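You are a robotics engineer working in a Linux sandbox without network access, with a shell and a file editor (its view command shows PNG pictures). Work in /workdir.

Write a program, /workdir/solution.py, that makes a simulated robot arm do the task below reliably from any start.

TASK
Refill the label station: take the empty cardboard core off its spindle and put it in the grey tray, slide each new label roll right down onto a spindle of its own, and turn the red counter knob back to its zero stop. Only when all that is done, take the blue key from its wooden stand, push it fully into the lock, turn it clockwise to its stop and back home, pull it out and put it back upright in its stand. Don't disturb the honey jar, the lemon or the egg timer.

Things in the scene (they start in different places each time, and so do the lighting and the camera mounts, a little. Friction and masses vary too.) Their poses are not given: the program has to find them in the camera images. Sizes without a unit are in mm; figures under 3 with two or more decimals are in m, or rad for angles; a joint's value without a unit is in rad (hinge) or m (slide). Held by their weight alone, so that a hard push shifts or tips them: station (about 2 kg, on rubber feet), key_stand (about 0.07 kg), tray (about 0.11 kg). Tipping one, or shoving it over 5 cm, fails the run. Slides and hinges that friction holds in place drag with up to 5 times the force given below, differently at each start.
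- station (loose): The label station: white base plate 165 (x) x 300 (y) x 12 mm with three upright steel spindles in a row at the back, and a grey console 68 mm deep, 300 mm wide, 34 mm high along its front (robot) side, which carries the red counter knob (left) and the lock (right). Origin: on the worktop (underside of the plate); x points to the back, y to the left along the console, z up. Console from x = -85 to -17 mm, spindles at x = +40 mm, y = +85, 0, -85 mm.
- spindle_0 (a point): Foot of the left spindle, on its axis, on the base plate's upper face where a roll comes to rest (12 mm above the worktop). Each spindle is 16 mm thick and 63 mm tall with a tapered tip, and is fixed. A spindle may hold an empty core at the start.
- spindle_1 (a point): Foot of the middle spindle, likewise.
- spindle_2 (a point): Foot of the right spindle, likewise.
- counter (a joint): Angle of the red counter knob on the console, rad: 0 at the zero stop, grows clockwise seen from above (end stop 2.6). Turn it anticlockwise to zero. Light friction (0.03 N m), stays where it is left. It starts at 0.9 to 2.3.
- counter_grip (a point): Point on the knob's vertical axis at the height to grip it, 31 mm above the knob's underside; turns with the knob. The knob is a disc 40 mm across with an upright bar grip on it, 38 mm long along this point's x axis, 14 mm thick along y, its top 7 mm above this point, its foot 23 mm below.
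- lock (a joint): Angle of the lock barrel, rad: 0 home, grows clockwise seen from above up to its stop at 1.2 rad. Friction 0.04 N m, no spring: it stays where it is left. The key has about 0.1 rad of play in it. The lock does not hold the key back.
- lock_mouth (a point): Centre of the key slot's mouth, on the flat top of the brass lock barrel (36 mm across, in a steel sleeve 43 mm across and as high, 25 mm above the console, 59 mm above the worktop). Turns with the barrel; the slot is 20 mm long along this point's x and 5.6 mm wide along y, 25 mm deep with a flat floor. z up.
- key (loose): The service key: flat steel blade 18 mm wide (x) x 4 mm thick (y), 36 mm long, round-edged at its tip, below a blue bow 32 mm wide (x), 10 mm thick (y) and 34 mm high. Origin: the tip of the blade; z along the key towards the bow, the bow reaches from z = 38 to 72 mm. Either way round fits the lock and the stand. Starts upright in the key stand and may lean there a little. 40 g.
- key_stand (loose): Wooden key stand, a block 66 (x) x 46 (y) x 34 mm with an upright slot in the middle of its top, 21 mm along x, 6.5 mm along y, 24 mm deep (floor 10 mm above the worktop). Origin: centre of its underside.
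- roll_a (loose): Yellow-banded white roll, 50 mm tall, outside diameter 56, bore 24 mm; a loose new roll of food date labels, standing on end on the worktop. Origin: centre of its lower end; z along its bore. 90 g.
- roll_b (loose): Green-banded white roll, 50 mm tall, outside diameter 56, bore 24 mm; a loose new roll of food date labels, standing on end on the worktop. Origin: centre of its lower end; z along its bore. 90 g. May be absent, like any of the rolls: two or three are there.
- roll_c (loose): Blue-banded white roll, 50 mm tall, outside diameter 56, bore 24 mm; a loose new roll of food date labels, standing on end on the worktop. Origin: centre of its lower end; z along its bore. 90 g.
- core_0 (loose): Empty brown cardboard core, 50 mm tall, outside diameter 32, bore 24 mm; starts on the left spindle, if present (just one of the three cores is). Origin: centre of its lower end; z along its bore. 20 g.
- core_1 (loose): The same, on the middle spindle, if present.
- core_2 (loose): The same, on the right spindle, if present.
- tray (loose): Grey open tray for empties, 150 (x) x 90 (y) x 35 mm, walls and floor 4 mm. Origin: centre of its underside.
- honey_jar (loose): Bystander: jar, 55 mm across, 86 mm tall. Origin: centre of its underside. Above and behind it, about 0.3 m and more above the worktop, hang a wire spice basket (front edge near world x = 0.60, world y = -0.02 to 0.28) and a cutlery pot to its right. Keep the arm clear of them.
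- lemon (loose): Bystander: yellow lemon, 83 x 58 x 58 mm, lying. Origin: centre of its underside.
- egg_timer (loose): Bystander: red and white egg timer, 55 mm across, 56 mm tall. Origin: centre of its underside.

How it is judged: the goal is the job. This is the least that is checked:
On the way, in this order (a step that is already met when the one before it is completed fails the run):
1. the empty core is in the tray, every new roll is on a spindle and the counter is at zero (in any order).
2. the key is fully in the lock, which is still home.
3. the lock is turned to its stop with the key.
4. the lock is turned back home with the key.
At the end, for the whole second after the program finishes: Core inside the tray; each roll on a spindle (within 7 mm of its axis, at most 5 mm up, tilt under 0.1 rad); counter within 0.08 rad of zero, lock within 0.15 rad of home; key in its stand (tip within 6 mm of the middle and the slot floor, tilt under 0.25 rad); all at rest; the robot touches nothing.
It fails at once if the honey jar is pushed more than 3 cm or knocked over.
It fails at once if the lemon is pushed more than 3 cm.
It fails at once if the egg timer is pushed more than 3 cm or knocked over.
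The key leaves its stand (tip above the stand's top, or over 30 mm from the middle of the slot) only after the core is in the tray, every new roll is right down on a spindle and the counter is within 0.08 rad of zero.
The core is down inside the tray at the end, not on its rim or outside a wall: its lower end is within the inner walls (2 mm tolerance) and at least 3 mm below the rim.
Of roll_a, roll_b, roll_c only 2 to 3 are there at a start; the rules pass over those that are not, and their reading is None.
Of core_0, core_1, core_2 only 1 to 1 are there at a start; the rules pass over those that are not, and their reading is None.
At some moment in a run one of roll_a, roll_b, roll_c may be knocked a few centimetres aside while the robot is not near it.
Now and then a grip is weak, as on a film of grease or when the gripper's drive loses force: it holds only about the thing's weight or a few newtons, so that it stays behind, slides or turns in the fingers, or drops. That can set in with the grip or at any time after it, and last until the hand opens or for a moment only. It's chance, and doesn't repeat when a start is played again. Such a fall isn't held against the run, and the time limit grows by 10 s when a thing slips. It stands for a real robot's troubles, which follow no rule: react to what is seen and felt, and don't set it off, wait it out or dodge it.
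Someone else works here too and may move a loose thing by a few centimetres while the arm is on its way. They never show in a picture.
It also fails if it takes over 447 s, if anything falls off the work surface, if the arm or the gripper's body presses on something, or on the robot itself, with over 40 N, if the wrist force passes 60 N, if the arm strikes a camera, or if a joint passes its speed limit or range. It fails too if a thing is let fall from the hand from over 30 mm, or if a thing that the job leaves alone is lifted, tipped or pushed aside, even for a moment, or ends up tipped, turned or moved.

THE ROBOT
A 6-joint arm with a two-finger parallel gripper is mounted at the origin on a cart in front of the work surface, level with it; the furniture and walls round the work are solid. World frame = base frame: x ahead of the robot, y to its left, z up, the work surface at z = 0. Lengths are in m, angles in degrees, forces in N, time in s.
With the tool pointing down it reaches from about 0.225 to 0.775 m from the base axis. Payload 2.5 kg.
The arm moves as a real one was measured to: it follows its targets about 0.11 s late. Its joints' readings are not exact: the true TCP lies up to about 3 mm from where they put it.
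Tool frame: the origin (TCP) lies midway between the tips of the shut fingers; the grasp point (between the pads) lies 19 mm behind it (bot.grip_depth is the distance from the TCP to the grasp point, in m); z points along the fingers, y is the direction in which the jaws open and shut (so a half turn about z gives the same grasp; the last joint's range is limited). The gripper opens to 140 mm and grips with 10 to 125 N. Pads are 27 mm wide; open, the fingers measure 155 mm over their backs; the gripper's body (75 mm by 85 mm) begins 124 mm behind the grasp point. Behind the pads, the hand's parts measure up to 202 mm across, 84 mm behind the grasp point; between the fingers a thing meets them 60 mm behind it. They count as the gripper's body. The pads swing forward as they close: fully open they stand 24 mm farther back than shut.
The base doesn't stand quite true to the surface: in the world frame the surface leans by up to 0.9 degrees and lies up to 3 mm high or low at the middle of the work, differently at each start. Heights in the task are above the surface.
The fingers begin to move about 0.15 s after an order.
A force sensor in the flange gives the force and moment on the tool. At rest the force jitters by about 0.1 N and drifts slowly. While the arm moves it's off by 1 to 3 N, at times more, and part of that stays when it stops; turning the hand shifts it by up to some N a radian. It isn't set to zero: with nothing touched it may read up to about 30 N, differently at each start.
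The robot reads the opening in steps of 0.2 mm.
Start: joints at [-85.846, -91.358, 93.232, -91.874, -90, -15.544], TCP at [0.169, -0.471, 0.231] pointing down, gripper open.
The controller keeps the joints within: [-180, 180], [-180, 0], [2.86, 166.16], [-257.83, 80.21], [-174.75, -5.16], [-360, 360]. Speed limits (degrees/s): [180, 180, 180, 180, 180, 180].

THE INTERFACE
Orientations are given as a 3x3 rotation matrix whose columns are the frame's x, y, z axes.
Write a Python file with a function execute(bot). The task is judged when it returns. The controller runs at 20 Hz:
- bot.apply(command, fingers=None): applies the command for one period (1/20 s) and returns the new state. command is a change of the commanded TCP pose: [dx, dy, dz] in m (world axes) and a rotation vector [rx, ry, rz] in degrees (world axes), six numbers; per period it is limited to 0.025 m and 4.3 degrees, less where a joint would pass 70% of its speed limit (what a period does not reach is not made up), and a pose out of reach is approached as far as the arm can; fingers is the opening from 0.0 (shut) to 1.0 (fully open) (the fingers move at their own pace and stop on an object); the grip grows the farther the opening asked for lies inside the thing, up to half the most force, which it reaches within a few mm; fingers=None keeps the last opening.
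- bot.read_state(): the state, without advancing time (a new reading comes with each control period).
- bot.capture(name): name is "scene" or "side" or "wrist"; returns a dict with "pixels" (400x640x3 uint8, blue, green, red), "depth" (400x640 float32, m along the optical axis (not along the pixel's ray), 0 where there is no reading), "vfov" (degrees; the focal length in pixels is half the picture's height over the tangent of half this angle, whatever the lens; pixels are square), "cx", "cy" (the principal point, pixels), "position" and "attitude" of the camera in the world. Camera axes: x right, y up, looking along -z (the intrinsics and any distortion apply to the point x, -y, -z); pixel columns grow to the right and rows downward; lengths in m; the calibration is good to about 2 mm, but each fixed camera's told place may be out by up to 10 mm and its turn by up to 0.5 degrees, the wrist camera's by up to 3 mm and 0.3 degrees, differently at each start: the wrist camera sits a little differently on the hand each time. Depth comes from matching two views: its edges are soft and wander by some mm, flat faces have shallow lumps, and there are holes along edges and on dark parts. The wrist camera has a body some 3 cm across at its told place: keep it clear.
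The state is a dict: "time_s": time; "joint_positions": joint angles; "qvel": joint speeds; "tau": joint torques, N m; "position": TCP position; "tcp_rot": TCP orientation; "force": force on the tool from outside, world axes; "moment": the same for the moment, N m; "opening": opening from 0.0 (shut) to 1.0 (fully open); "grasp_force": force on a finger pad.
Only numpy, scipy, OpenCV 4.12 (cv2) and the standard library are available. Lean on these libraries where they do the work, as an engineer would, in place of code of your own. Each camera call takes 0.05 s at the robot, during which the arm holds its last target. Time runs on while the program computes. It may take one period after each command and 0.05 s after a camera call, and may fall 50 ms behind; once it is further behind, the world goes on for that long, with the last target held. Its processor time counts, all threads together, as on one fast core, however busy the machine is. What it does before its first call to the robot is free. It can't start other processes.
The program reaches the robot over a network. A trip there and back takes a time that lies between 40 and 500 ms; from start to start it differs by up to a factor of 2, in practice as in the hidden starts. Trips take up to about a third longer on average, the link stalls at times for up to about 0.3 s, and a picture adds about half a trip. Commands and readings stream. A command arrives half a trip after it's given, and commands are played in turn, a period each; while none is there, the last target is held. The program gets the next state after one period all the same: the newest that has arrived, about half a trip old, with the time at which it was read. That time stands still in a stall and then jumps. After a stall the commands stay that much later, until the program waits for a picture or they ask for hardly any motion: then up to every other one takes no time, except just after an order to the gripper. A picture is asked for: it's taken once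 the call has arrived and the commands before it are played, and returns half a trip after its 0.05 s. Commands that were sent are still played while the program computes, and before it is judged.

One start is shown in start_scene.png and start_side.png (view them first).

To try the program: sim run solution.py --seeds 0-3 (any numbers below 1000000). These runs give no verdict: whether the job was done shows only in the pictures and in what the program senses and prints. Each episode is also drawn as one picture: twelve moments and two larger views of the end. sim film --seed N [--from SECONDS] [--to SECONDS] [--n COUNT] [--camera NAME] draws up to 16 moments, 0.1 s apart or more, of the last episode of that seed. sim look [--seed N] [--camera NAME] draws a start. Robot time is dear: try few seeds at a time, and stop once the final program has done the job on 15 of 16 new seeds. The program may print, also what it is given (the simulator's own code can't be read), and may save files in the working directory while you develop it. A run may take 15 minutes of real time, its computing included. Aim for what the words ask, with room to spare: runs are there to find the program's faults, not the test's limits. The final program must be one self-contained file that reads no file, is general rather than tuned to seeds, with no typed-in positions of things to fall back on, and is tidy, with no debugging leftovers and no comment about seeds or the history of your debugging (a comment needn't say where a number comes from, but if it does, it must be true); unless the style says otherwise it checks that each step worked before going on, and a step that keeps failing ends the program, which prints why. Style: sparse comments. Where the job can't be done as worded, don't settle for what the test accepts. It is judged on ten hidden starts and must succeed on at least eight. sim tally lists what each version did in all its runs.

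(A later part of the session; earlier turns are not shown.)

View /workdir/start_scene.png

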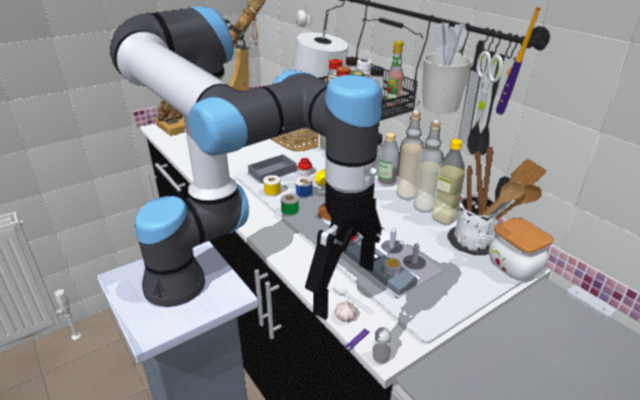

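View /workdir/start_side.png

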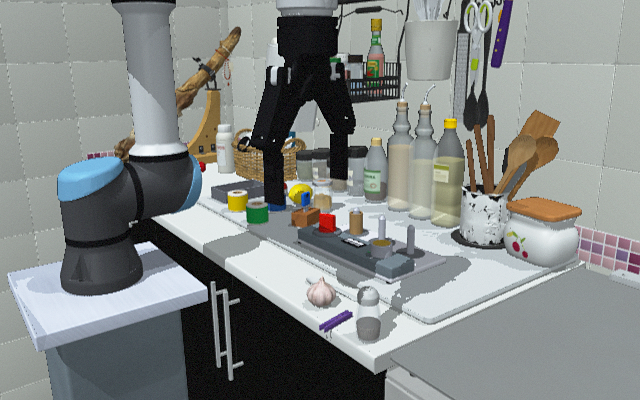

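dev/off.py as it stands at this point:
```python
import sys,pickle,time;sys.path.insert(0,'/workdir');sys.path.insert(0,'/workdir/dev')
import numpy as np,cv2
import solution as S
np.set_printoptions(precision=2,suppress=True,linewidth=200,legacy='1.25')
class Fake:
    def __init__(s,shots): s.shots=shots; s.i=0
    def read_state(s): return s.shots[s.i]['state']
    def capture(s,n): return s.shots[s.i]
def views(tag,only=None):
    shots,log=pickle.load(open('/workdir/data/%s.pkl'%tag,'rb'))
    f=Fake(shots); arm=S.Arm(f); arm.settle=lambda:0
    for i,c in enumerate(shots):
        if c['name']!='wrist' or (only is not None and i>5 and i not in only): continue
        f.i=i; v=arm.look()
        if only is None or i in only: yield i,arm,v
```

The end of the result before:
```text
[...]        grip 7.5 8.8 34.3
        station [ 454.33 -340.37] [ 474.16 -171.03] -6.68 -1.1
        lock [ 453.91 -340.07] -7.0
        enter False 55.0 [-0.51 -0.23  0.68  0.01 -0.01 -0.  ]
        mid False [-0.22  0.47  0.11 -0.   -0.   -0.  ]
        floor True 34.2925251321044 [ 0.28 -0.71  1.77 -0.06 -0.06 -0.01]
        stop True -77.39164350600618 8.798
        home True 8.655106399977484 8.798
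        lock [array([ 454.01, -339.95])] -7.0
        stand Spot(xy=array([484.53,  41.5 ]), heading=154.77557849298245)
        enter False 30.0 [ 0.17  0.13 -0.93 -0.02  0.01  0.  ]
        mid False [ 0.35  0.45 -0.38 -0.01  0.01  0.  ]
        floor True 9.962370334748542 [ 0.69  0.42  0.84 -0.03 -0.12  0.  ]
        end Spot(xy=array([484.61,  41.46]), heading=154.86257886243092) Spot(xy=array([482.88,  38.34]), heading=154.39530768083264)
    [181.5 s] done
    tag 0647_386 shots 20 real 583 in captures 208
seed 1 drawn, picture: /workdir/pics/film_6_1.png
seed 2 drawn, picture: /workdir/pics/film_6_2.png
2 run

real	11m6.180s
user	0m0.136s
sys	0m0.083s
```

```bash
cd /workdir; cat > dev/t3.py <<'E'
from off import *
A,LA=pickle.load(open('data/0647_236.pkl','rb'));B,LB=pickle.load(open('data/0647_386.pkl','rb'))
def z(c,x=245,y=150,w=128,h=110): return cv2.resize(np.clip(c['pixels'][y:y+h,x:x+w]*1.3,0,255).astype(np.uint8),None,fx=3.3,fy=3.3,interpolation=0)
print(A[0]['pixels'][252,145:165].mean(1),A[0]['pixels'][252,435:455].mean(1),A[0]['pixels'][228:248,150].mean(1))
cv2.imwrite('pics/a.png',np.vstack([np.hstack([z(c) for c in r]) for r in ([A[12],A[13],A[14]],[B[12],B[13],B[14]],[B[15],B[17],B[18]])]))
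cv2.imwrite('pics/b.png',np.vstack([np.hstack([c['pixels'] for c in r]) for r in ([A[0],A[5]],[A[7],A[10]],[B[15],B[17]])]))
def show(L,t0,t1,k=1):
    cmd=np.cumsum([l[0] for l in L],0)*[1000,1000,1000,1,1,1]
    for (c,f,s),p in list(zip(L,cmd))[::k]:
        if t0<s['time_s']<t1: print(round(s['time_s'],2),'cz %.2f z %.2f cyaw %.2f yaw %.2f f %.1f o %.1f g %.1f'%(p[2]+L[0][2]['position'][2]*1000,s['position'][2]*1000,p[5]-70.3,S.heading_of(s['tcp_rot'][:,0]),f*140,s['opening']*140,s['grasp_force']),s['force'],s['moment'])
show(LA,122.2,124); print(); show(LA,19,31,3)
E
python3 dev/t3.py
```

View /workdir/pics/a.png

View /workdir/pics/b.png

```text
[  6.67   8.67   8.33   7.33   6.67   7.67   6.67   8.     8.33   8.33   8.67   7.67  62.   162.   206.67 206.33 205.67 206.   206.   206.  ] [115.67 116.67 105.67 123.   124.   138.33 188.   191.    76.33  58.33  58.33  58.    58.33  58.33  58.67  58.33  58.33  58.33  58.67  58.67] [207.   207.   205.67 206.   206.   206.67 206.67 206.67 206.67 205.67 197.33  10.67  10.67  10.33   8.    11.33   9.67   8.     9.33   6.  ]
122.24 cz 104.06 z 104.81 cyaw -171.21 yaw -171.22 f 7.9 o 9.0 g 27.9 [-8.24 -6.81 -4.1 ] [-0.03 -0.05  0.13]
122.3 cz 103.94 z 104.66 cyaw -171.21 yaw -171.21 f 7.9 o 9.0 g 27.9 [-8.   -6.98 -4.25] [-0.04 -0.05  0.13]
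122.35 cz 103.81 z 104.53 cyaw -171.21 yaw -171.22 f 7.9 o 9.0 g 27.9 [-8.   -7.33 -3.99] [-0.05 -0.04  0.14]
122.4 cz 103.69 z 104.42 cyaw -171.21 yaw -171.22 f 7.9 o 9.0 g 27.9 [-8.2  -7.43 -4.  ] [-0.04 -0.03  0.14]
122.42 cz 103.56 z 104.35 cyaw -171.21 yaw -171.22 f 7.9 o 9.0 g 27.9 [-8.2  -7.29 -3.87] [-0.04 -0.04  0.14]
122.5 cz 103.44 z 104.17 cyaw -171.21 yaw -171.22 f 7.9 o 9.0 g 27.9 [-8.75 -7.22 -3.87] [-0.04 -0.03  0.14]
122.55 cz 103.31 z 104.04 cyaw -171.21 yaw -171.22 f 7.9 o 9.0 g 27.9 [-8.77 -7.05 -3.82] [-0.03 -0.04  0.14]
122.6 cz 103.19 z 103.92 cyaw -171.21 yaw -171.22 f 7.9 o 9.0 g 27.9 [-8.43 -7.13 -3.85] [-0.03 -0.04  0.15]
122.65 cz 103.06 z 103.79 cyaw -171.21 yaw -171.22 f 7.9 o 9.0 g 27.9 [-8.29 -7.25 -3.87] [-0.04 -0.03  0.13]
122.67 cz 102.94 z 103.75 cyaw -171.21 yaw -171.22 f 7.9 o 9.0 g 27.9 [-8.44 -7.17 -3.56] [-0.04 -0.03  0.14]
122.75 cz 102.81 z 103.55 cyaw -171.21 yaw -171.22 f 7.9 o 9.0 g 27.9 [-8.06 -6.87 -3.8 ] [-0.03 -0.03  0.13]
122.8 cz 102.69 z 103.43 cyaw -171.21 yaw -171.22 f 7.9 o 9.0 g 27.9 [-8.2  -6.57 -3.67] [-0.03 -0.04  0.13]
122.85 cz 102.56 z 103.31 cyaw -171.21 yaw -171.22 f 7.9 o 9.0 g 27.9 [-8.37 -6.88 -3.5 ] [-0.04 -0.03  0.13]
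122.9 cz 102.44 z 103.18 cyaw -171.21 yaw -171.22 f 7.9 o 9.0 g 27.9 [-8.32 -6.87 -3.27] [-0.02 -0.03  0.14]
122.95 cz 102.31 z 103.10 cyaw -171.21 yaw -171.22 f 7.9 o 9.0 g 28.0 [-8.55 -6.61 -2.05] [0.06 0.04 0.14]
122.99 cz 102.19 z 103.04 cyaw -171.21 yaw -171.22 f 7.9 o 9.0 g 28.1 [-8.77 -6.54 -1.17] [0.12 0.11 0.13]
123.03 cz 102.06 z 103.01 cyaw -171.21 yaw -171.22 f 7.9 o 9.0 g 28.2 [-8.7  -6.26 -0.42] [0.16 0.15 0.13]
123.08 cz 101.94 z 102.94 cyaw -171.21 yaw -171.22 f 7.9 o 9.0 g 28.3 [-8.65 -6.12  0.53] [0.23 0.24 0.13]
123.12 cz 101.81 z 102.90 cyaw -171.21 yaw -171.22 f 7.9 o 9.0 g 28.4 [-9.17 -5.93  1.25] [0.28 0.29 0.13]
123.2 cz 101.69 z 102.82 cyaw -171.21 yaw -171.21 f 7.9 o 9.0 g 28.5 [-9.5  -5.54  2.95] [0.4  0.42 0.13]
123.24 cz 101.98 z 102.76 cyaw -171.21 yaw -171.21 f 7.9 o 9.0 g 28.6 [-9.93 -5.48  3.89] [0.46 0.49 0.13]
123.3 cz 102.52 z 102.70 cyaw -171.21 yaw -171.21 f 7.9 o 9.0 g 28.8 [-9.9  -5.29  4.93] [0.56 0.6  0.13]
123.34 cz 102.82 z 102.66 cyaw -171.21 yaw -171.21 f 7.9 o 9.0 g 28.8 [-10.29  -4.98   5.8 ] [0.62 0.68 0.13]
123.4 cz 102.82 z 102.61 cyaw -171.21 yaw -171.21 f 7.9 o 9.0 g 29.0 [-10.64  -4.79   6.96] [0.72 0.79 0.12]
123.42 cz 102.82 z 102.58 cyaw -171.21 yaw -171.21 f 7.9 o 9.0 g 29.0 [-10.95  -4.52   7.11] [0.75 0.81 0.13]
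123.5 cz 102.82 z 102.56 cyaw -171.21 yaw -171.21 f 7.9 o 9.0 g 29.0 [-10.99  -4.45   7.33] [0.79 0.87 0.12]
123.55 cz 102.82 z 102.68 cyaw -171.21 yaw -171.21 f 7.9 o 9.0 g 28.8 [-10.48  -5.01   4.1 ] [0.6  0.68 0.13]
123.58 cz 102.82 z 102.78 cyaw -171.21 yaw -171.21 f 7.9 o 9.0 g 28.5 [-9.95 -5.24  2.34] [0.47 0.55 0.12]
123.65 cz 102.82 z 102.96 cyaw -171.21 yaw -171.21 f 7.9 o 9.0 g 28.3 [-9.13 -6.12 -0.24] [0.24 0.19 0.13]
123.7 cz 102.82 z 102.99 cyaw -171.21 yaw -171.21 f 7.9 o 9.0 g 28.2 [-8.81 -6.36 -0.69] [0.18 0.13 0.14]
123.74 cz 102.82 z 103.00 cyaw -171.21 yaw -171.21 f 7.9 o 9.0 g 28.2 [-8.68 -6.78 -0.45] [0.14 0.08 0.13]
123.8 cz 102.82 z 103.01 cyaw -171.21 yaw -171.22 f 7.9 o 9.0 g 28.2 [-8.44 -6.7  -0.62] [0.14 0.07 0.13]
123.85 cz 102.82 z 103.00 cyaw -171.21 yaw -171.22 f 7.9 o 9.0 g 28.2 [-8.68 -6.64 -0.72] [0.13 0.07 0.13]

19.12 cz 78.23 z 88.33 cyaw -292.25 yaw 67.75 f 34.0 o 34.0 g 0.0 [-2.63  3.25 -3.37] [-0.03  0.02  0.07]
19.25 cz 73.06 z 84.92 cyaw -292.25 yaw 67.75 f 34.0 o 34.0 g 0.0 [-1.61  3.   -3.07] [-0.02  0.03  0.06]
19.42 cz 67.90 z 79.25 cyaw -292.25 yaw 67.75 f 34.0 o 34.0 g 0.0 [-1.77  3.12 -4.23] [-0.03  0.03  0.06]
19.56 cz 62.73 z 74.39 cyaw -292.25 yaw 67.75 f 34.0 o 34.0 g 0.0 [-1.89  3.01 -3.93] [-0.03  0.03  0.05]
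19.72 cz 57.57 z 68.92 cyaw -292.25 yaw 67.75 f 34.0 o 34.0 g 0.0 [-2.85  3.39 -3.85] [-0.03  0.04  0.07]
19.86 cz 57.57 z 64.04 cyaw -292.25 yaw 67.75 f 34.0 o 34.0 g 0.0 [-1.83  2.71 -4.44] [-0.04  0.03  0.06]
20.02 cz 57.57 z 58.82 cyaw -292.25 yaw 67.75 f 34.0 o 34.0 g 0.0 [-2.12  3.33 -4.48] [-0.03  0.03  0.05]
20.17 cz 57.57 z 57.61 cyaw -292.25 yaw 67.75 f 34.0 o 34.0 g 0.0 [-2.33  3.45 -4.45] [-0.03  0.03  0.07]
20.32 cz 57.57 z 57.56 cyaw -292.25 yaw 67.75 f 16.0 o 34.0 g 0.0 [-2.34  3.38 -4.21] [-0.03  0.03  0.06]
20.47 cz 57.57 z 57.57 cyaw -292.25 yaw 67.75 f 16.0 o 34.0 g 0.0 [-2.34  3.17 -4.12] [-0.03  0.04  0.07]
20.62 cz 57.57 z 57.56 cyaw -292.25 yaw 67.75 f 16.0 o 18.3 g 0.0 [-2.46  3.11 -4.11] [-0.03  0.03  0.06]
20.76 cz 57.57 z 57.55 cyaw -292.25 yaw 67.75 f 16.0 o 16.1 g 1.1 [-4.26  3.87 -1.68] [0.26 0.69 0.08]
20.9 cz 57.57 z 57.55 cyaw -292.25 yaw 67.75 f 15.8 o 16.1 g 1.0 [-4.01  3.47 -1.99] [0.26 0.69 0.08]
21.06 cz 57.57 z 57.56 cyaw -292.25 yaw 67.75 f 15.5 o 16.1 g 1.1 [-4.24  3.85 -1.71] [0.25 0.69 0.08]
21.21 cz 57.57 z 57.56 cyaw -292.25 yaw 67.75 f 15.2 o 15.9 g 1.3 [-4.6   3.84 -1.3 ] [0.31 0.83 0.08]
21.37 cz 57.57 z 57.55 cyaw -292.25 yaw 67.75 f 14.9 o 15.6 g 1.8 [-5.34  4.52 -0.42] [0.46 1.17 0.09]
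21.52 cz 57.57 z 57.55 cyaw -292.25 yaw 67.75 f 14.6 o 15.4 g 2.4 [-6.83  4.82  0.79] [0.61 1.51 0.1 ]
21.67 cz 57.57 z 57.55 cyaw -292.25 yaw 67.75 f 14.3 o 15.1 g 2.9 [-7.89  5.11  2.06] [0.75 1.85 0.1 ]
21.82 cz 57.57 z 57.55 cyaw -292.25 yaw 67.75 f 14.0 o 14.8 g 3.4 [-8.16  5.81  3.16] [0.9  2.19 0.11]
21.97 cz 57.57 z 57.55 cyaw -292.25 yaw 67.76 f 13.7 o 14.6 g 4.0 [-9.65  6.23  3.83] [1.04 2.53 0.12]
22.11 cz 57.57 z 57.55 cyaw -292.25 yaw 67.76 f 13.4 o 14.3 g 4.5 [-10.52   6.59   4.72] [1.17 2.86 0.12]
22.27 cz 57.57 z 57.55 cyaw -292.25 yaw 67.76 f 13.1 o 13.9 g 5.1 [-11.24   6.66   5.85] [1.32 3.21 0.13]
22.4 cz 57.57 z 57.55 cyaw -292.25 yaw 67.76 f 12.8 o 13.8 g 6.5 [-12.31   7.23   6.7 ] [1.4  3.4  0.14]
22.57 cz 57.57 z 57.57 cyaw -292.25 yaw 67.76 f 12.5 o 13.6 g 10.3 [-12.35   7.23   6.99] [1.42 3.5  0.18]
22.72 cz 57.57 z 57.59 cyaw -292.25 yaw 67.76 f 12.2 o 13.4 g 13.8 [-12.63   7.27   7.4 ] [1.43 3.56 0.18]
22.86 cz 57.57 z 57.60 cyaw -292.25 yaw 67.76 f 12.1 o 13.3 g 17.3 [-12.5    7.5    8.23] [1.46 3.6  0.17]
23.02 cz 57.57 z 57.61 cyaw -292.25 yaw 67.76 f 12.1 o 13.1 g 21.0 [-12.57   7.62   8.17] [1.49 3.65 0.18]
23.14 cz 57.57 z 57.63 cyaw -292.25 yaw 67.76 f 12.1 o 12.9 g 23.5 [-12.72   7.7    8.62] [1.49 3.67 0.19]
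23.32 cz 57.57 z 57.63 cyaw -292.25 yaw 67.76 f 12.1 o 12.9 g 23.5 [-12.78   7.29   8.1 ] [1.49 3.66 0.19]
23.46 cz 57.57 z 57.62 cyaw -291.54 yaw 67.76 f 12.1 o 12.9 g 23.5 [-12.82   7.58   8.29] [1.48 3.66 0.19]
23.62 cz 57.57 z 57.63 cyaw -289.52 yaw 67.78 f 12.1 o 12.9 g 23.5 [-12.7    7.38   8.6 ] [1.5  3.66 0.15]
23.73 cz 57.57 z 57.63 cyaw -286.32 yaw 68.11 f 12.1 o 12.9 g 23.5 [-12.63   7.59   7.94] [ 1.5   3.61 -0.04]
23.92 cz 57.57 z 57.64 cyaw -282.07 yaw 70.09 f 12.1 o 12.9 g 23.4 [-11.75   7.03   6.77] [ 1.38  3.3  -0.05]
24.06 cz 57.57 z 57.63 cyaw -276.91 yaw 72.86 f 12.1 o 12.9 g 23.4 [-11.03   6.82   4.89] [ 1.22  2.87 -0.05]
24.22 cz 57.57 z 57.65 cyaw -270.96 yaw 77.09 f 12.1 o 12.9 g 23.3 [-9.53  6.97  4.11] [ 1.03  2.22 -0.04]
24.37 cz 57.57 z 57.65 cyaw -264.37 yaw 82.07 f 12.1 o 12.9 g 23.1 [-7.68  6.31  1.61] [ 0.84  1.46 -0.03]
24.52 cz 57.57 z 57.68 cyaw -257.26 yaw 87.86 f 12.1 o 12.9 g 23.0 [-5.09  5.58 -0.64] [ 0.68  0.58 -0.03]
24.67 cz 57.57 z 57.69 cyaw -249.78 yaw 94.32 f 12.1 o 12.9 g 22.9 [-4.01  5.14 -2.25] [ 0.59 -0.37 -0.03]
24.82 cz 57.57 z 57.70 cyaw -242.05 yaw 101.32 f 12.1 o 12.9 g 22.7 [-1.82  4.19 -4.94] [ 0.58 -1.35 -0.03]
24.97 cz 57.57 z 57.72 cyaw -234.21 yaw 108.73 f 12.1 o 12.9 g 22.6 [ 0.18  4.02 -7.37] [ 0.66 -2.34 -0.03]
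25.11 cz 57.57 z 57.71 cyaw -226.39 yaw 115.98 f 12.1 o 12.9 g 22.6 [ 0.56  3.99 -6.01] [ 0.7  -2.42 -0.04]
25.26 cz 57.57 z 57.71 cyaw -218.73 yaw 123.79 f 12.1 o 12.9 g 22.7 [-0.39  3.42 -6.41] [ 0.83 -2.43 -0.02]
25.42 cz 57.57 z 57.71 cyaw -211.35 yaw 132.05 f 12.1 o 12.9 g 22.7 [-1.83  3.18 -5.41] [ 1.07 -2.41 -0.03]
25.56 cz 57.57 z 57.70 cyaw -204.40 yaw 139.33 f 12.1 o 12.9 g 22.8 [-1.63  3.03 -6.15] [ 1.33 -2.39 -0.02]
25.71 cz 57.57 z 57.70 cyaw -198.01 yaw 146.78 f 12.1 o 12.9 g 22.8 [-1.15  3.39 -5.08] [ 1.68 -2.34 -0.04]
25.86 cz 57.57 z 57.70 cyaw -192.31 yaw 153.84 f 12.1 o 12.9 g 22.9 [-2.62  3.81 -4.47] [ 2.04 -2.25 -0.03]
25.98 cz 57.57 z 57.69 cyaw -187.44 yaw 159.33 f 12.1 o 12.9 g 22.9 [-2.49  3.5  -3.34] [ 2.36 -2.16 -0.03]
26.16 cz 57.57 z 57.68 cyaw -183.52 yaw 166.26 f 12.1 o 12.9 g 23.0 [-4.02  4.33 -2.72] [ 2.79 -2.01 -0.03]
26.32 cz 57.57 z 57.68 cyaw -180.70 yaw 171.60 f 12.1 o 12.9 g 23.1 [-2.62  4.79 -1.78] [ 3.13 -1.87 -0.04]
26.47 cz 57.57 z 57.67 cyaw -179.10 yaw 175.71 f 12.1 o 12.9 g 23.2 [-4.23  5.06 -1.78] [ 3.42 -1.72 -0.03]
26.62 cz 57.57 z 57.66 cyaw -178.79 yaw 178.75 f 12.1 o 12.9 g 23.2 [-3.85  5.29 -0.67] [ 3.63 -1.59 -0.04]
26.77 cz 57.57 z 57.67 cyaw -178.79 yaw -179.41 f 12.1 o 12.9 g 23.3 [-4.41  4.84  0.37] [ 3.75 -1.53 -0.04]
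26.8 cz 57.57 z 57.67 cyaw -178.79 yaw -179.18 f 12.1 o 12.9 g 23.3 [-4.67  4.69  0.35] [ 3.76 -1.51 -0.03]
27.06 cz 57.57 z 57.67 cyaw -178.79 yaw -178.75 f 12.1 o 12.9 g 23.3 [-4.31  5.43 -0.12] [ 3.78 -1.51 -0.04]
27.22 cz 57.57 z 57.66 cyaw -178.79 yaw -178.75 f 12.1 o 12.9 g 23.3 [-4.18  4.91 -0.34] [ 3.78 -1.5  -0.05]
27.37 cz 57.57 z 57.67 cyaw -178.79 yaw -178.75 f 12.1 o 12.9 g 23.3 [-4.36  5.1  -0.21] [ 3.78 -1.51 -0.04]
27.49 cz 57.57 z 57.67 cyaw -178.79 yaw -178.75 f 12.1 o 12.9 g 23.3 [-4.59  5.34 -0.37] [ 3.78 -1.51 -0.05]
27.66 cz 57.57 z 57.66 cyaw -178.59 yaw -178.75 f 12.1 o 12.9 g 23.3 [-4.61  4.89 -0.47] [ 3.77 -1.51 -0.05]
27.82 cz 57.57 z 57.67 cyaw -178.00 yaw -178.75 f 12.1 o 12.9 g 23.3 [-4.3   5.11 -0.15] [ 3.78 -1.51 -0.04]
27.96 cz 57.57 z 57.66 cyaw -177.41 yaw -178.62 f 12.1 o 12.9 g 23.3 [-4.35  5.46  0.13] [ 3.8  -1.51 -0.04]
28.11 cz 57.57 z 57.65 cyaw -176.82 yaw -178.10 f 12.1 o 12.9 g 23.3 [-4.03  5.23  0.16] [ 3.86 -1.5  -0.05]
28.27 cz 57.57 z 57.67 cyaw -176.23 yaw -177.48 f 12.1 o 12.9 g 23.3 [-4.    5.36  0.12] [ 3.92 -1.47 -0.05]
28.42 cz 57.57 z 57.66 cyaw -175.63 yaw -176.89 f 12.1 o 12.9 g 23.3 [-3.99  5.14  0.06] [ 3.99 -1.46 -0.04]
28.56 cz 57.57 z 57.66 cyaw -175.04 yaw -176.34 f 12.1 o 12.9 g 23.3 [-4.17  5.29  0.13] [ 4.04 -1.45 -0.05]
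28.71 cz 57.57 z 57.66 cyaw -174.45 yaw -175.77 f 12.1 o 12.9 g 23.4 [-4.41  5.86 -0.24] [ 4.11 -1.44 -0.06]
28.87 cz 57.57 z 57.66 cyaw -173.86 yaw -175.15 f 12.1 o 12.9 g 23.4 [-4.24  6.03  0.21] [ 4.18 -1.4  -0.07]
29.0 cz 57.57 z 57.66 cyaw -173.27 yaw -174.62 f 12.1 o 12.9 g 23.4 [-3.98  6.67  0.67] [ 4.23 -1.4  -0.06]
29.16 cz 57.57 z 57.65 cyaw -172.68 yaw -173.99 f 12.1 o 12.9 g 23.4 [-3.82  7.3   0.29] [ 4.3  -1.38 -0.07]
29.3 cz 57.57 z 57.66 cyaw -172.09 yaw -173.44 f 12.1 o 12.9 g 23.4 [-4.71  6.98  0.67] [ 4.37 -1.35 -0.07]
29.47 cz 57.57 z 57.65 cyaw -171.49 yaw -172.78 f 12.1 o 12.9 g 23.4 [-4.56  6.92  1.04] [ 4.44 -1.31 -0.07]
29.62 cz 57.57 z 57.67 cyaw -170.90 yaw -172.18 f 12.1 o 12.9 g 23.4 [-4.55  6.73  1.35] [ 4.5  -1.3  -0.07]
29.76 cz 57.57 z 57.65 cyaw -170.31 yaw -171.62 f 12.1 o 12.9 g 23.5 [-4.86  6.57  1.1 ] [ 4.55 -1.28 -0.06]
29.92 cz 57.57 z 57.65 cyaw -169.72 yaw -171.00 f 12.1 o 12.9 g 23.5 [-4.7   6.54  1.8 ] [ 4.61 -1.21 -0.19]
30.07 cz 57.57 z 57.65 cyaw -169.66 yaw -170.43 f 12.1 o 12.9 g 24.0 [-5.84  5.73  1.99] [ 4.19 -0.95 -0.41]
30.21 cz 57.57 z 57.66 cyaw -170.62 yaw -169.88 f 12.1 o 12.9 g 25.3 [-5.95  5.56  1.46] [ 3.98 -0.81 -0.54]
30.35 cz 57.57 z 57.67 cyaw -170.62 yaw -169.57 f 12.1 o 12.9 g 26.3 [-6.01  5.23  1.82] [ 3.91 -0.75 -0.6 ]
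30.51 cz 57.57 z 57.66 cyaw -170.62 yaw -170.42 f 12.1 o 12.9 g 23.6 [-5.19  5.7   1.33] [ 3.92 -0.82 -0.31]
30.67 cz 57.57 z 57.66 cyaw -170.62 yaw -170.57 f 12.1 o 12.9 g 23.5 [-5.41  5.77  1.28] [ 3.91 -0.84 -0.24]
30.82 cz 57.57 z 57.67 cyaw -170.62 yaw -170.58 f 22.9 o 12.9 g 23.5 [-5.54  5.83  1.21] [ 3.91 -0.83 -0.23]
30.95 cz 57.57 z 57.66 cyaw -170.62 yaw -170.58 f 22.9 o 12.9 g 23.5 [-5.61  5.9   1.29] [ 3.91 -0.83 -0.23]
```

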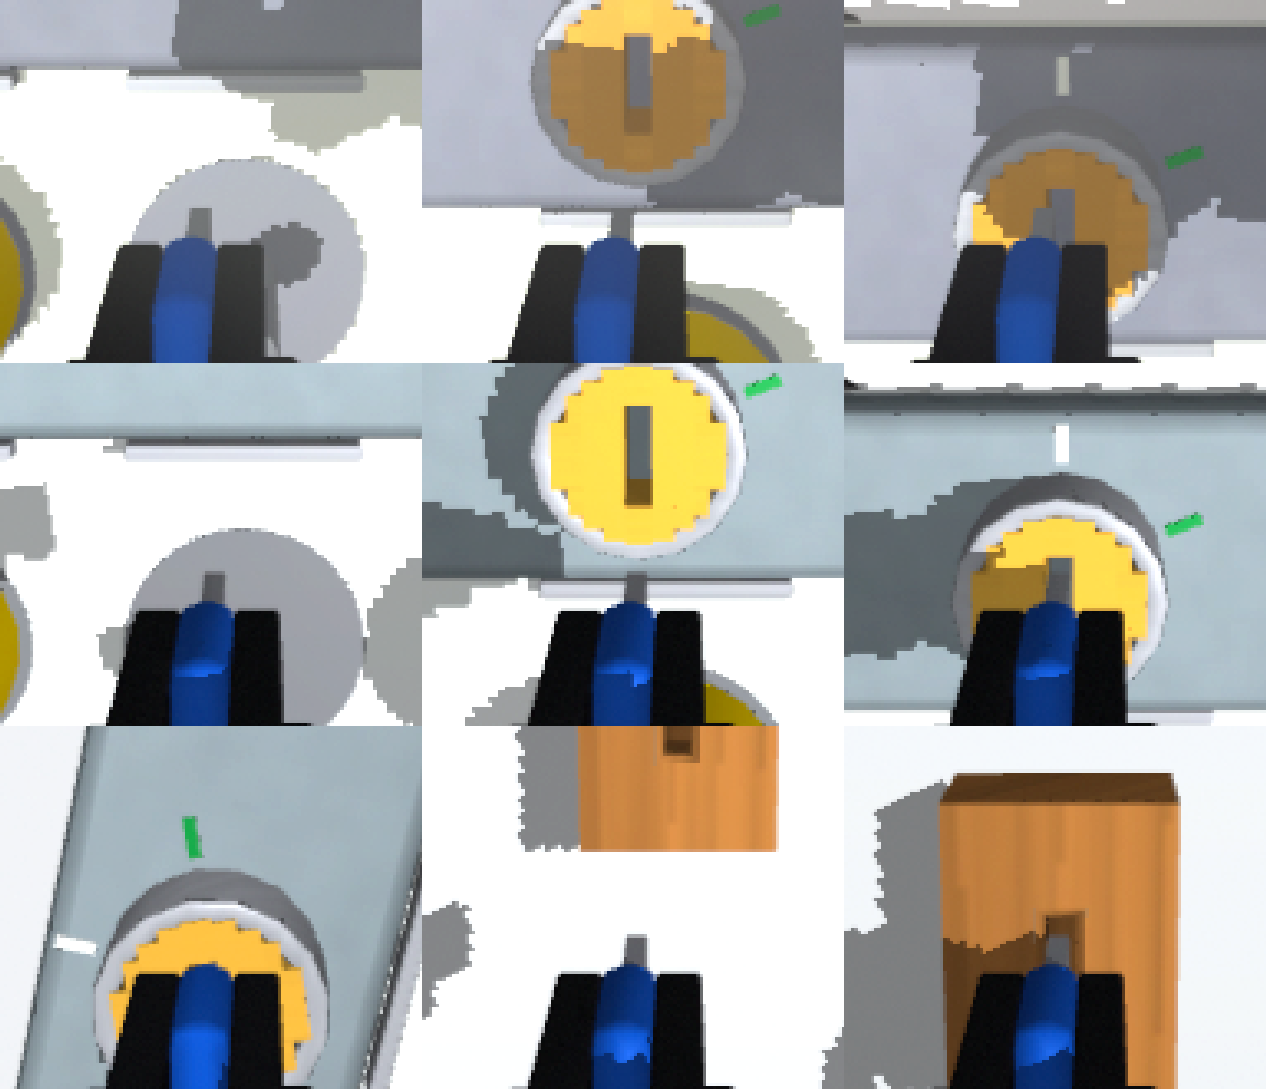

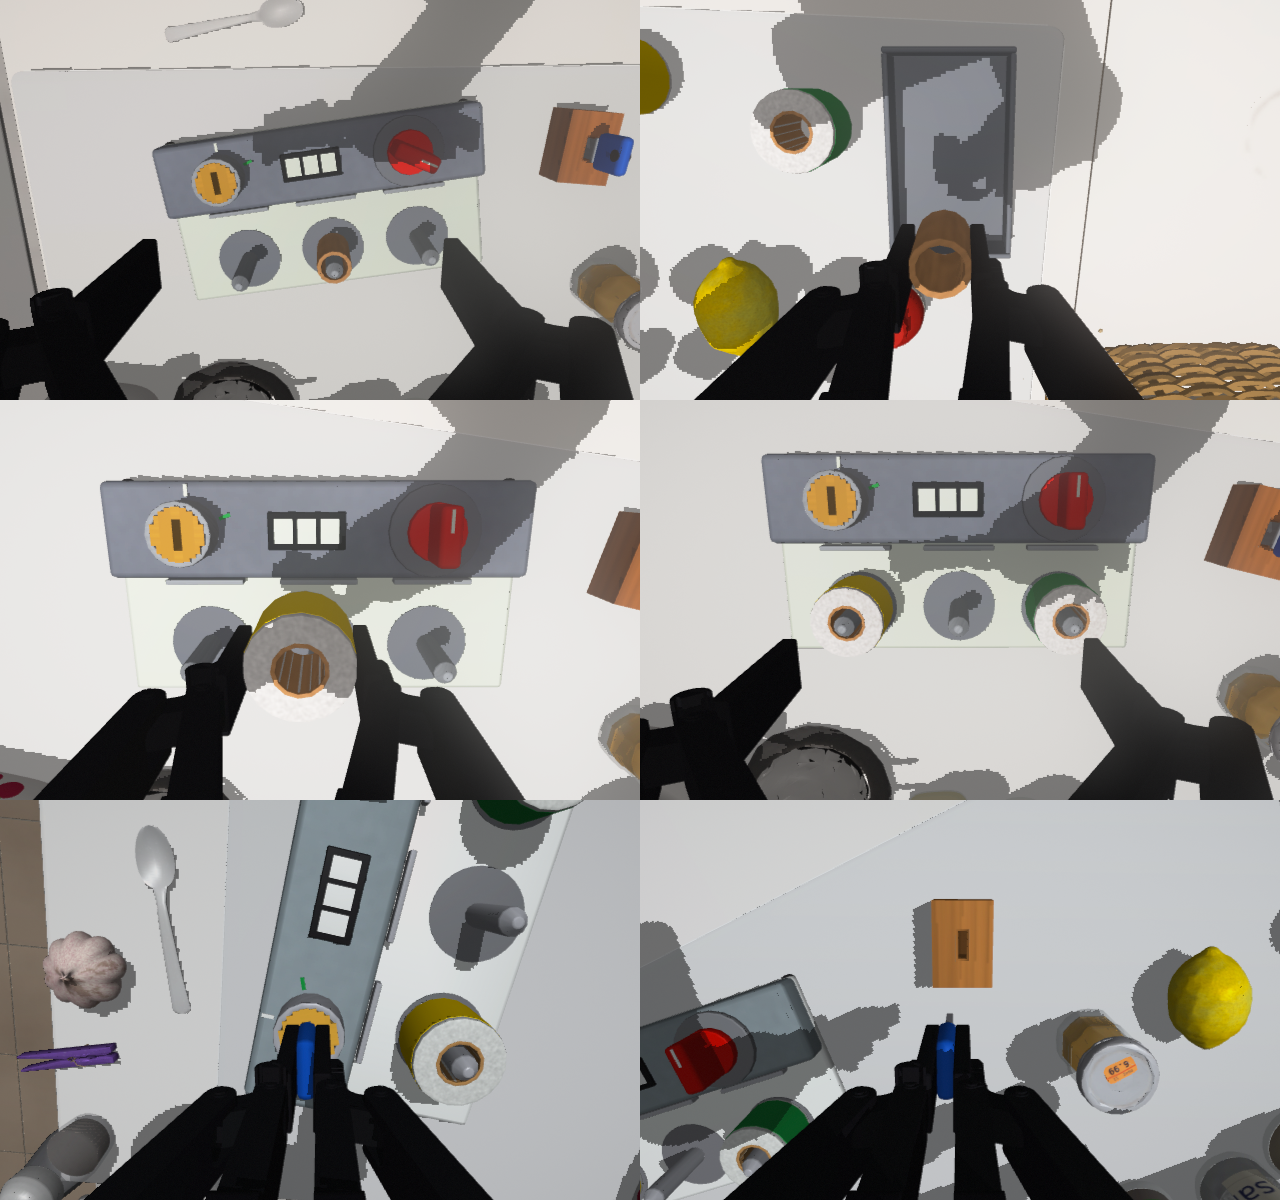

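```bash
cd /workdir; cat > dev/t4.py <<'E'
from off import *
im=np.zeros((900,1500,3),np.uint8)
for j,(i,arm,v) in enumerate(views('0647_386',[12,13,17])):
    tcp,ax=arm.tool_frame(); q=(v.xyz-tcp)@ax
    k=S.is_blue(v.bgr)&(abs(q[...,1])<2.5)&(q[...,2]<30)&(q[...,2]>-80)
    for x,y,z in q[k]: cv2.circle(im,(int(250+500*j+x*10),int(600+z*10)),1,(255,255,255))
    cv2.rectangle(im,(250+500*j-160,600-310),(250+500*j+160,630),(0,255,0))
    eye=(v.eye-tcp)@ax
    rows=np.arange(205,310); 
    # centre line of the key
    pts=v.project(tcp+np.array([[9,0,41],[14,0,1],[-14,0,-29]])@ax.T); print(pts.ravel(),eye)
    for lo,hi,c in ((208,226,int(round(pts[0,0]))),(290,304,int(round(pts[2,0])))):
        print(c,[(r,*v.bgr[r,c].astype(int)) for r in range(lo,hi)])
cv2.imwrite('pics/a.png',im[200:800])
E
python3 dev/t4.py
```

View /workdir/pics/a.png

```text
[309.37 210.66 307.18 222.41 305.67 295.06] [  86.25    8.26 -223.7 ]
309 [(208, 130, 125, 122), (209, 130, 125, 122), (210, 129, 125, 121), (211, 129, 125, 122), (212, 127, 123, 119), (213, 97, 93, 91), (214, 67, 65, 64), (215, 70, 67, 67), (216, 70, 67, 66), (217, 70, 67, 66), (218, 70, 66, 65), (219, 70, 66, 66), (220, 70, 66, 66), (221, 71, 65, 64), (222, 75, 43, 27), (223, 79, 33, 10), (224, 81, 34, 8), (225, 82, 34, 10)]
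306 [(290, 102, 43, 12), (291, 101, 42, 9), (292, 101, 43, 11), (293, 101, 42, 11), (294, 101, 43, 11), (295, 100, 43, 12), (296, 97, 41, 12), (297, 101, 43, 10), (298, 160, 71, 23), (299, 172, 118, 94), (300, 218, 216, 214), (301, 219, 216, 214), (302, 218, 216, 213), (303, 218, 216, 213)]
[309.39 210.66 307.2  222.42 305.69 295.06] [  86.25    8.25 -223.7 ]
309 [(208, 174, 166, 163), (209, 158, 151, 140), (210, 155, 148, 133), (211, 145, 138, 126), (212, 133, 127, 115), (213, 96, 92, 87), (214, 69, 66, 66), (215, 69, 67, 66), (216, 68, 66, 65), (217, 69, 66, 65), (218, 69, 66, 64), (219, 69, 65, 65), (220, 69, 65, 65), (221, 69, 63, 62), (222, 73, 42, 26), (223, 78, 33, 10), (224, 80, 32, 7), (225, 81, 33, 9)]
306 [(290, 100, 42, 12), (291, 99, 41, 11), (292, 100, 42, 11), (293, 99, 42, 11), (294, 99, 42, 10), (295, 98, 42, 11), (296, 95, 40, 11), (297, 91, 37, 10), (298, 86, 37, 10), (299, 67, 37, 28), (300, 30, 45, 58), (301, 30, 45, 58), (302, 31, 45, 58), (303, 33, 46, 59)]
[309.38 210.66 307.2  222.42 305.68 295.06] [  86.25    8.25 -223.7 ]
309 [(208, 202, 200, 197), (209, 203, 200, 197), (210, 203, 201, 197), (211, 203, 200, 197), (212, 199, 196, 193), (213, 135, 132, 131), (214, 77, 73, 73), (215, 77, 73, 74), (216, 77, 73, 72), (217, 77, 74, 73), (218, 77, 74, 73), (219, 77, 72, 72), (220, 77, 73, 73), (221, 77, 70, 70), (222, 77, 41, 24), (223, 85, 35, 8), (224, 86, 35, 8), (225, 88, 36, 8)]
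306 [(290, 92, 38, 9), (291, 91, 37, 7), (292, 91, 37, 8), (293, 91, 37, 7), (294, 90, 37, 7), (295, 90, 38, 8), (296, 88, 37, 8), (297, 83, 35, 8), (298, 80, 33, 8), (299, 96, 71, 64), (300, 201, 198, 195), (301, 200, 198, 194), (302, 201, 198, 195), (303, 193, 192, 188)]
```

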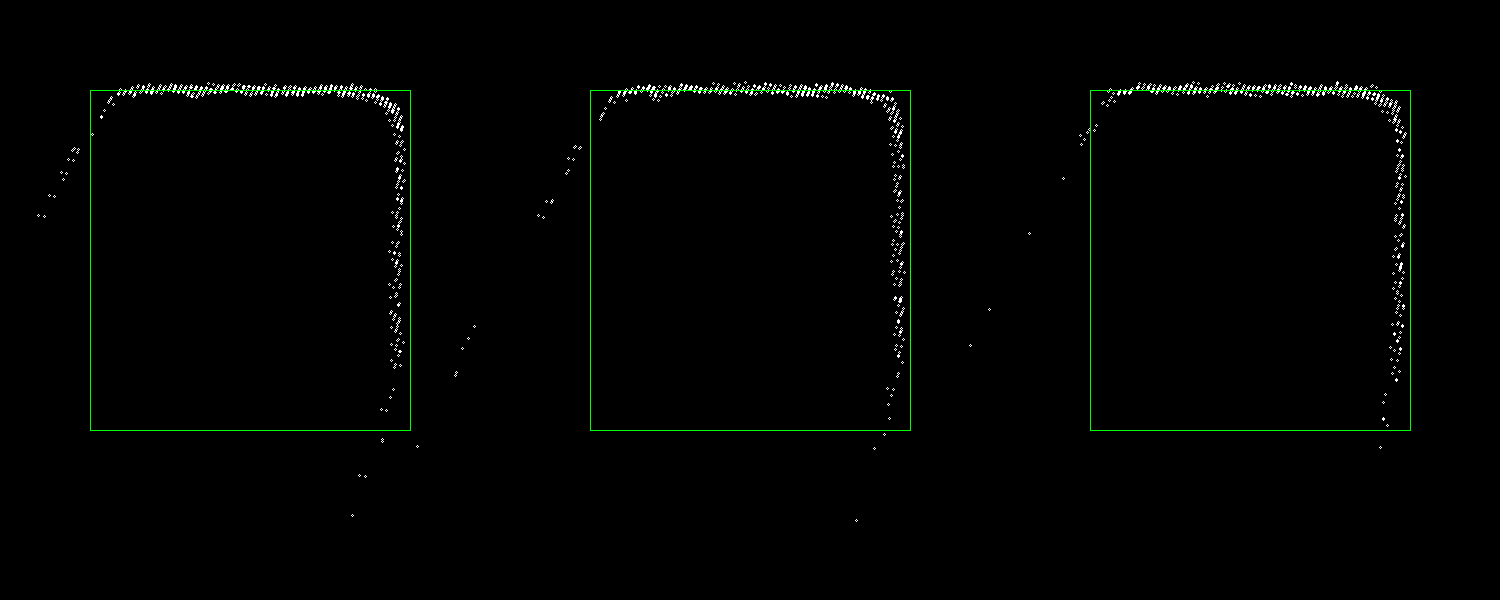

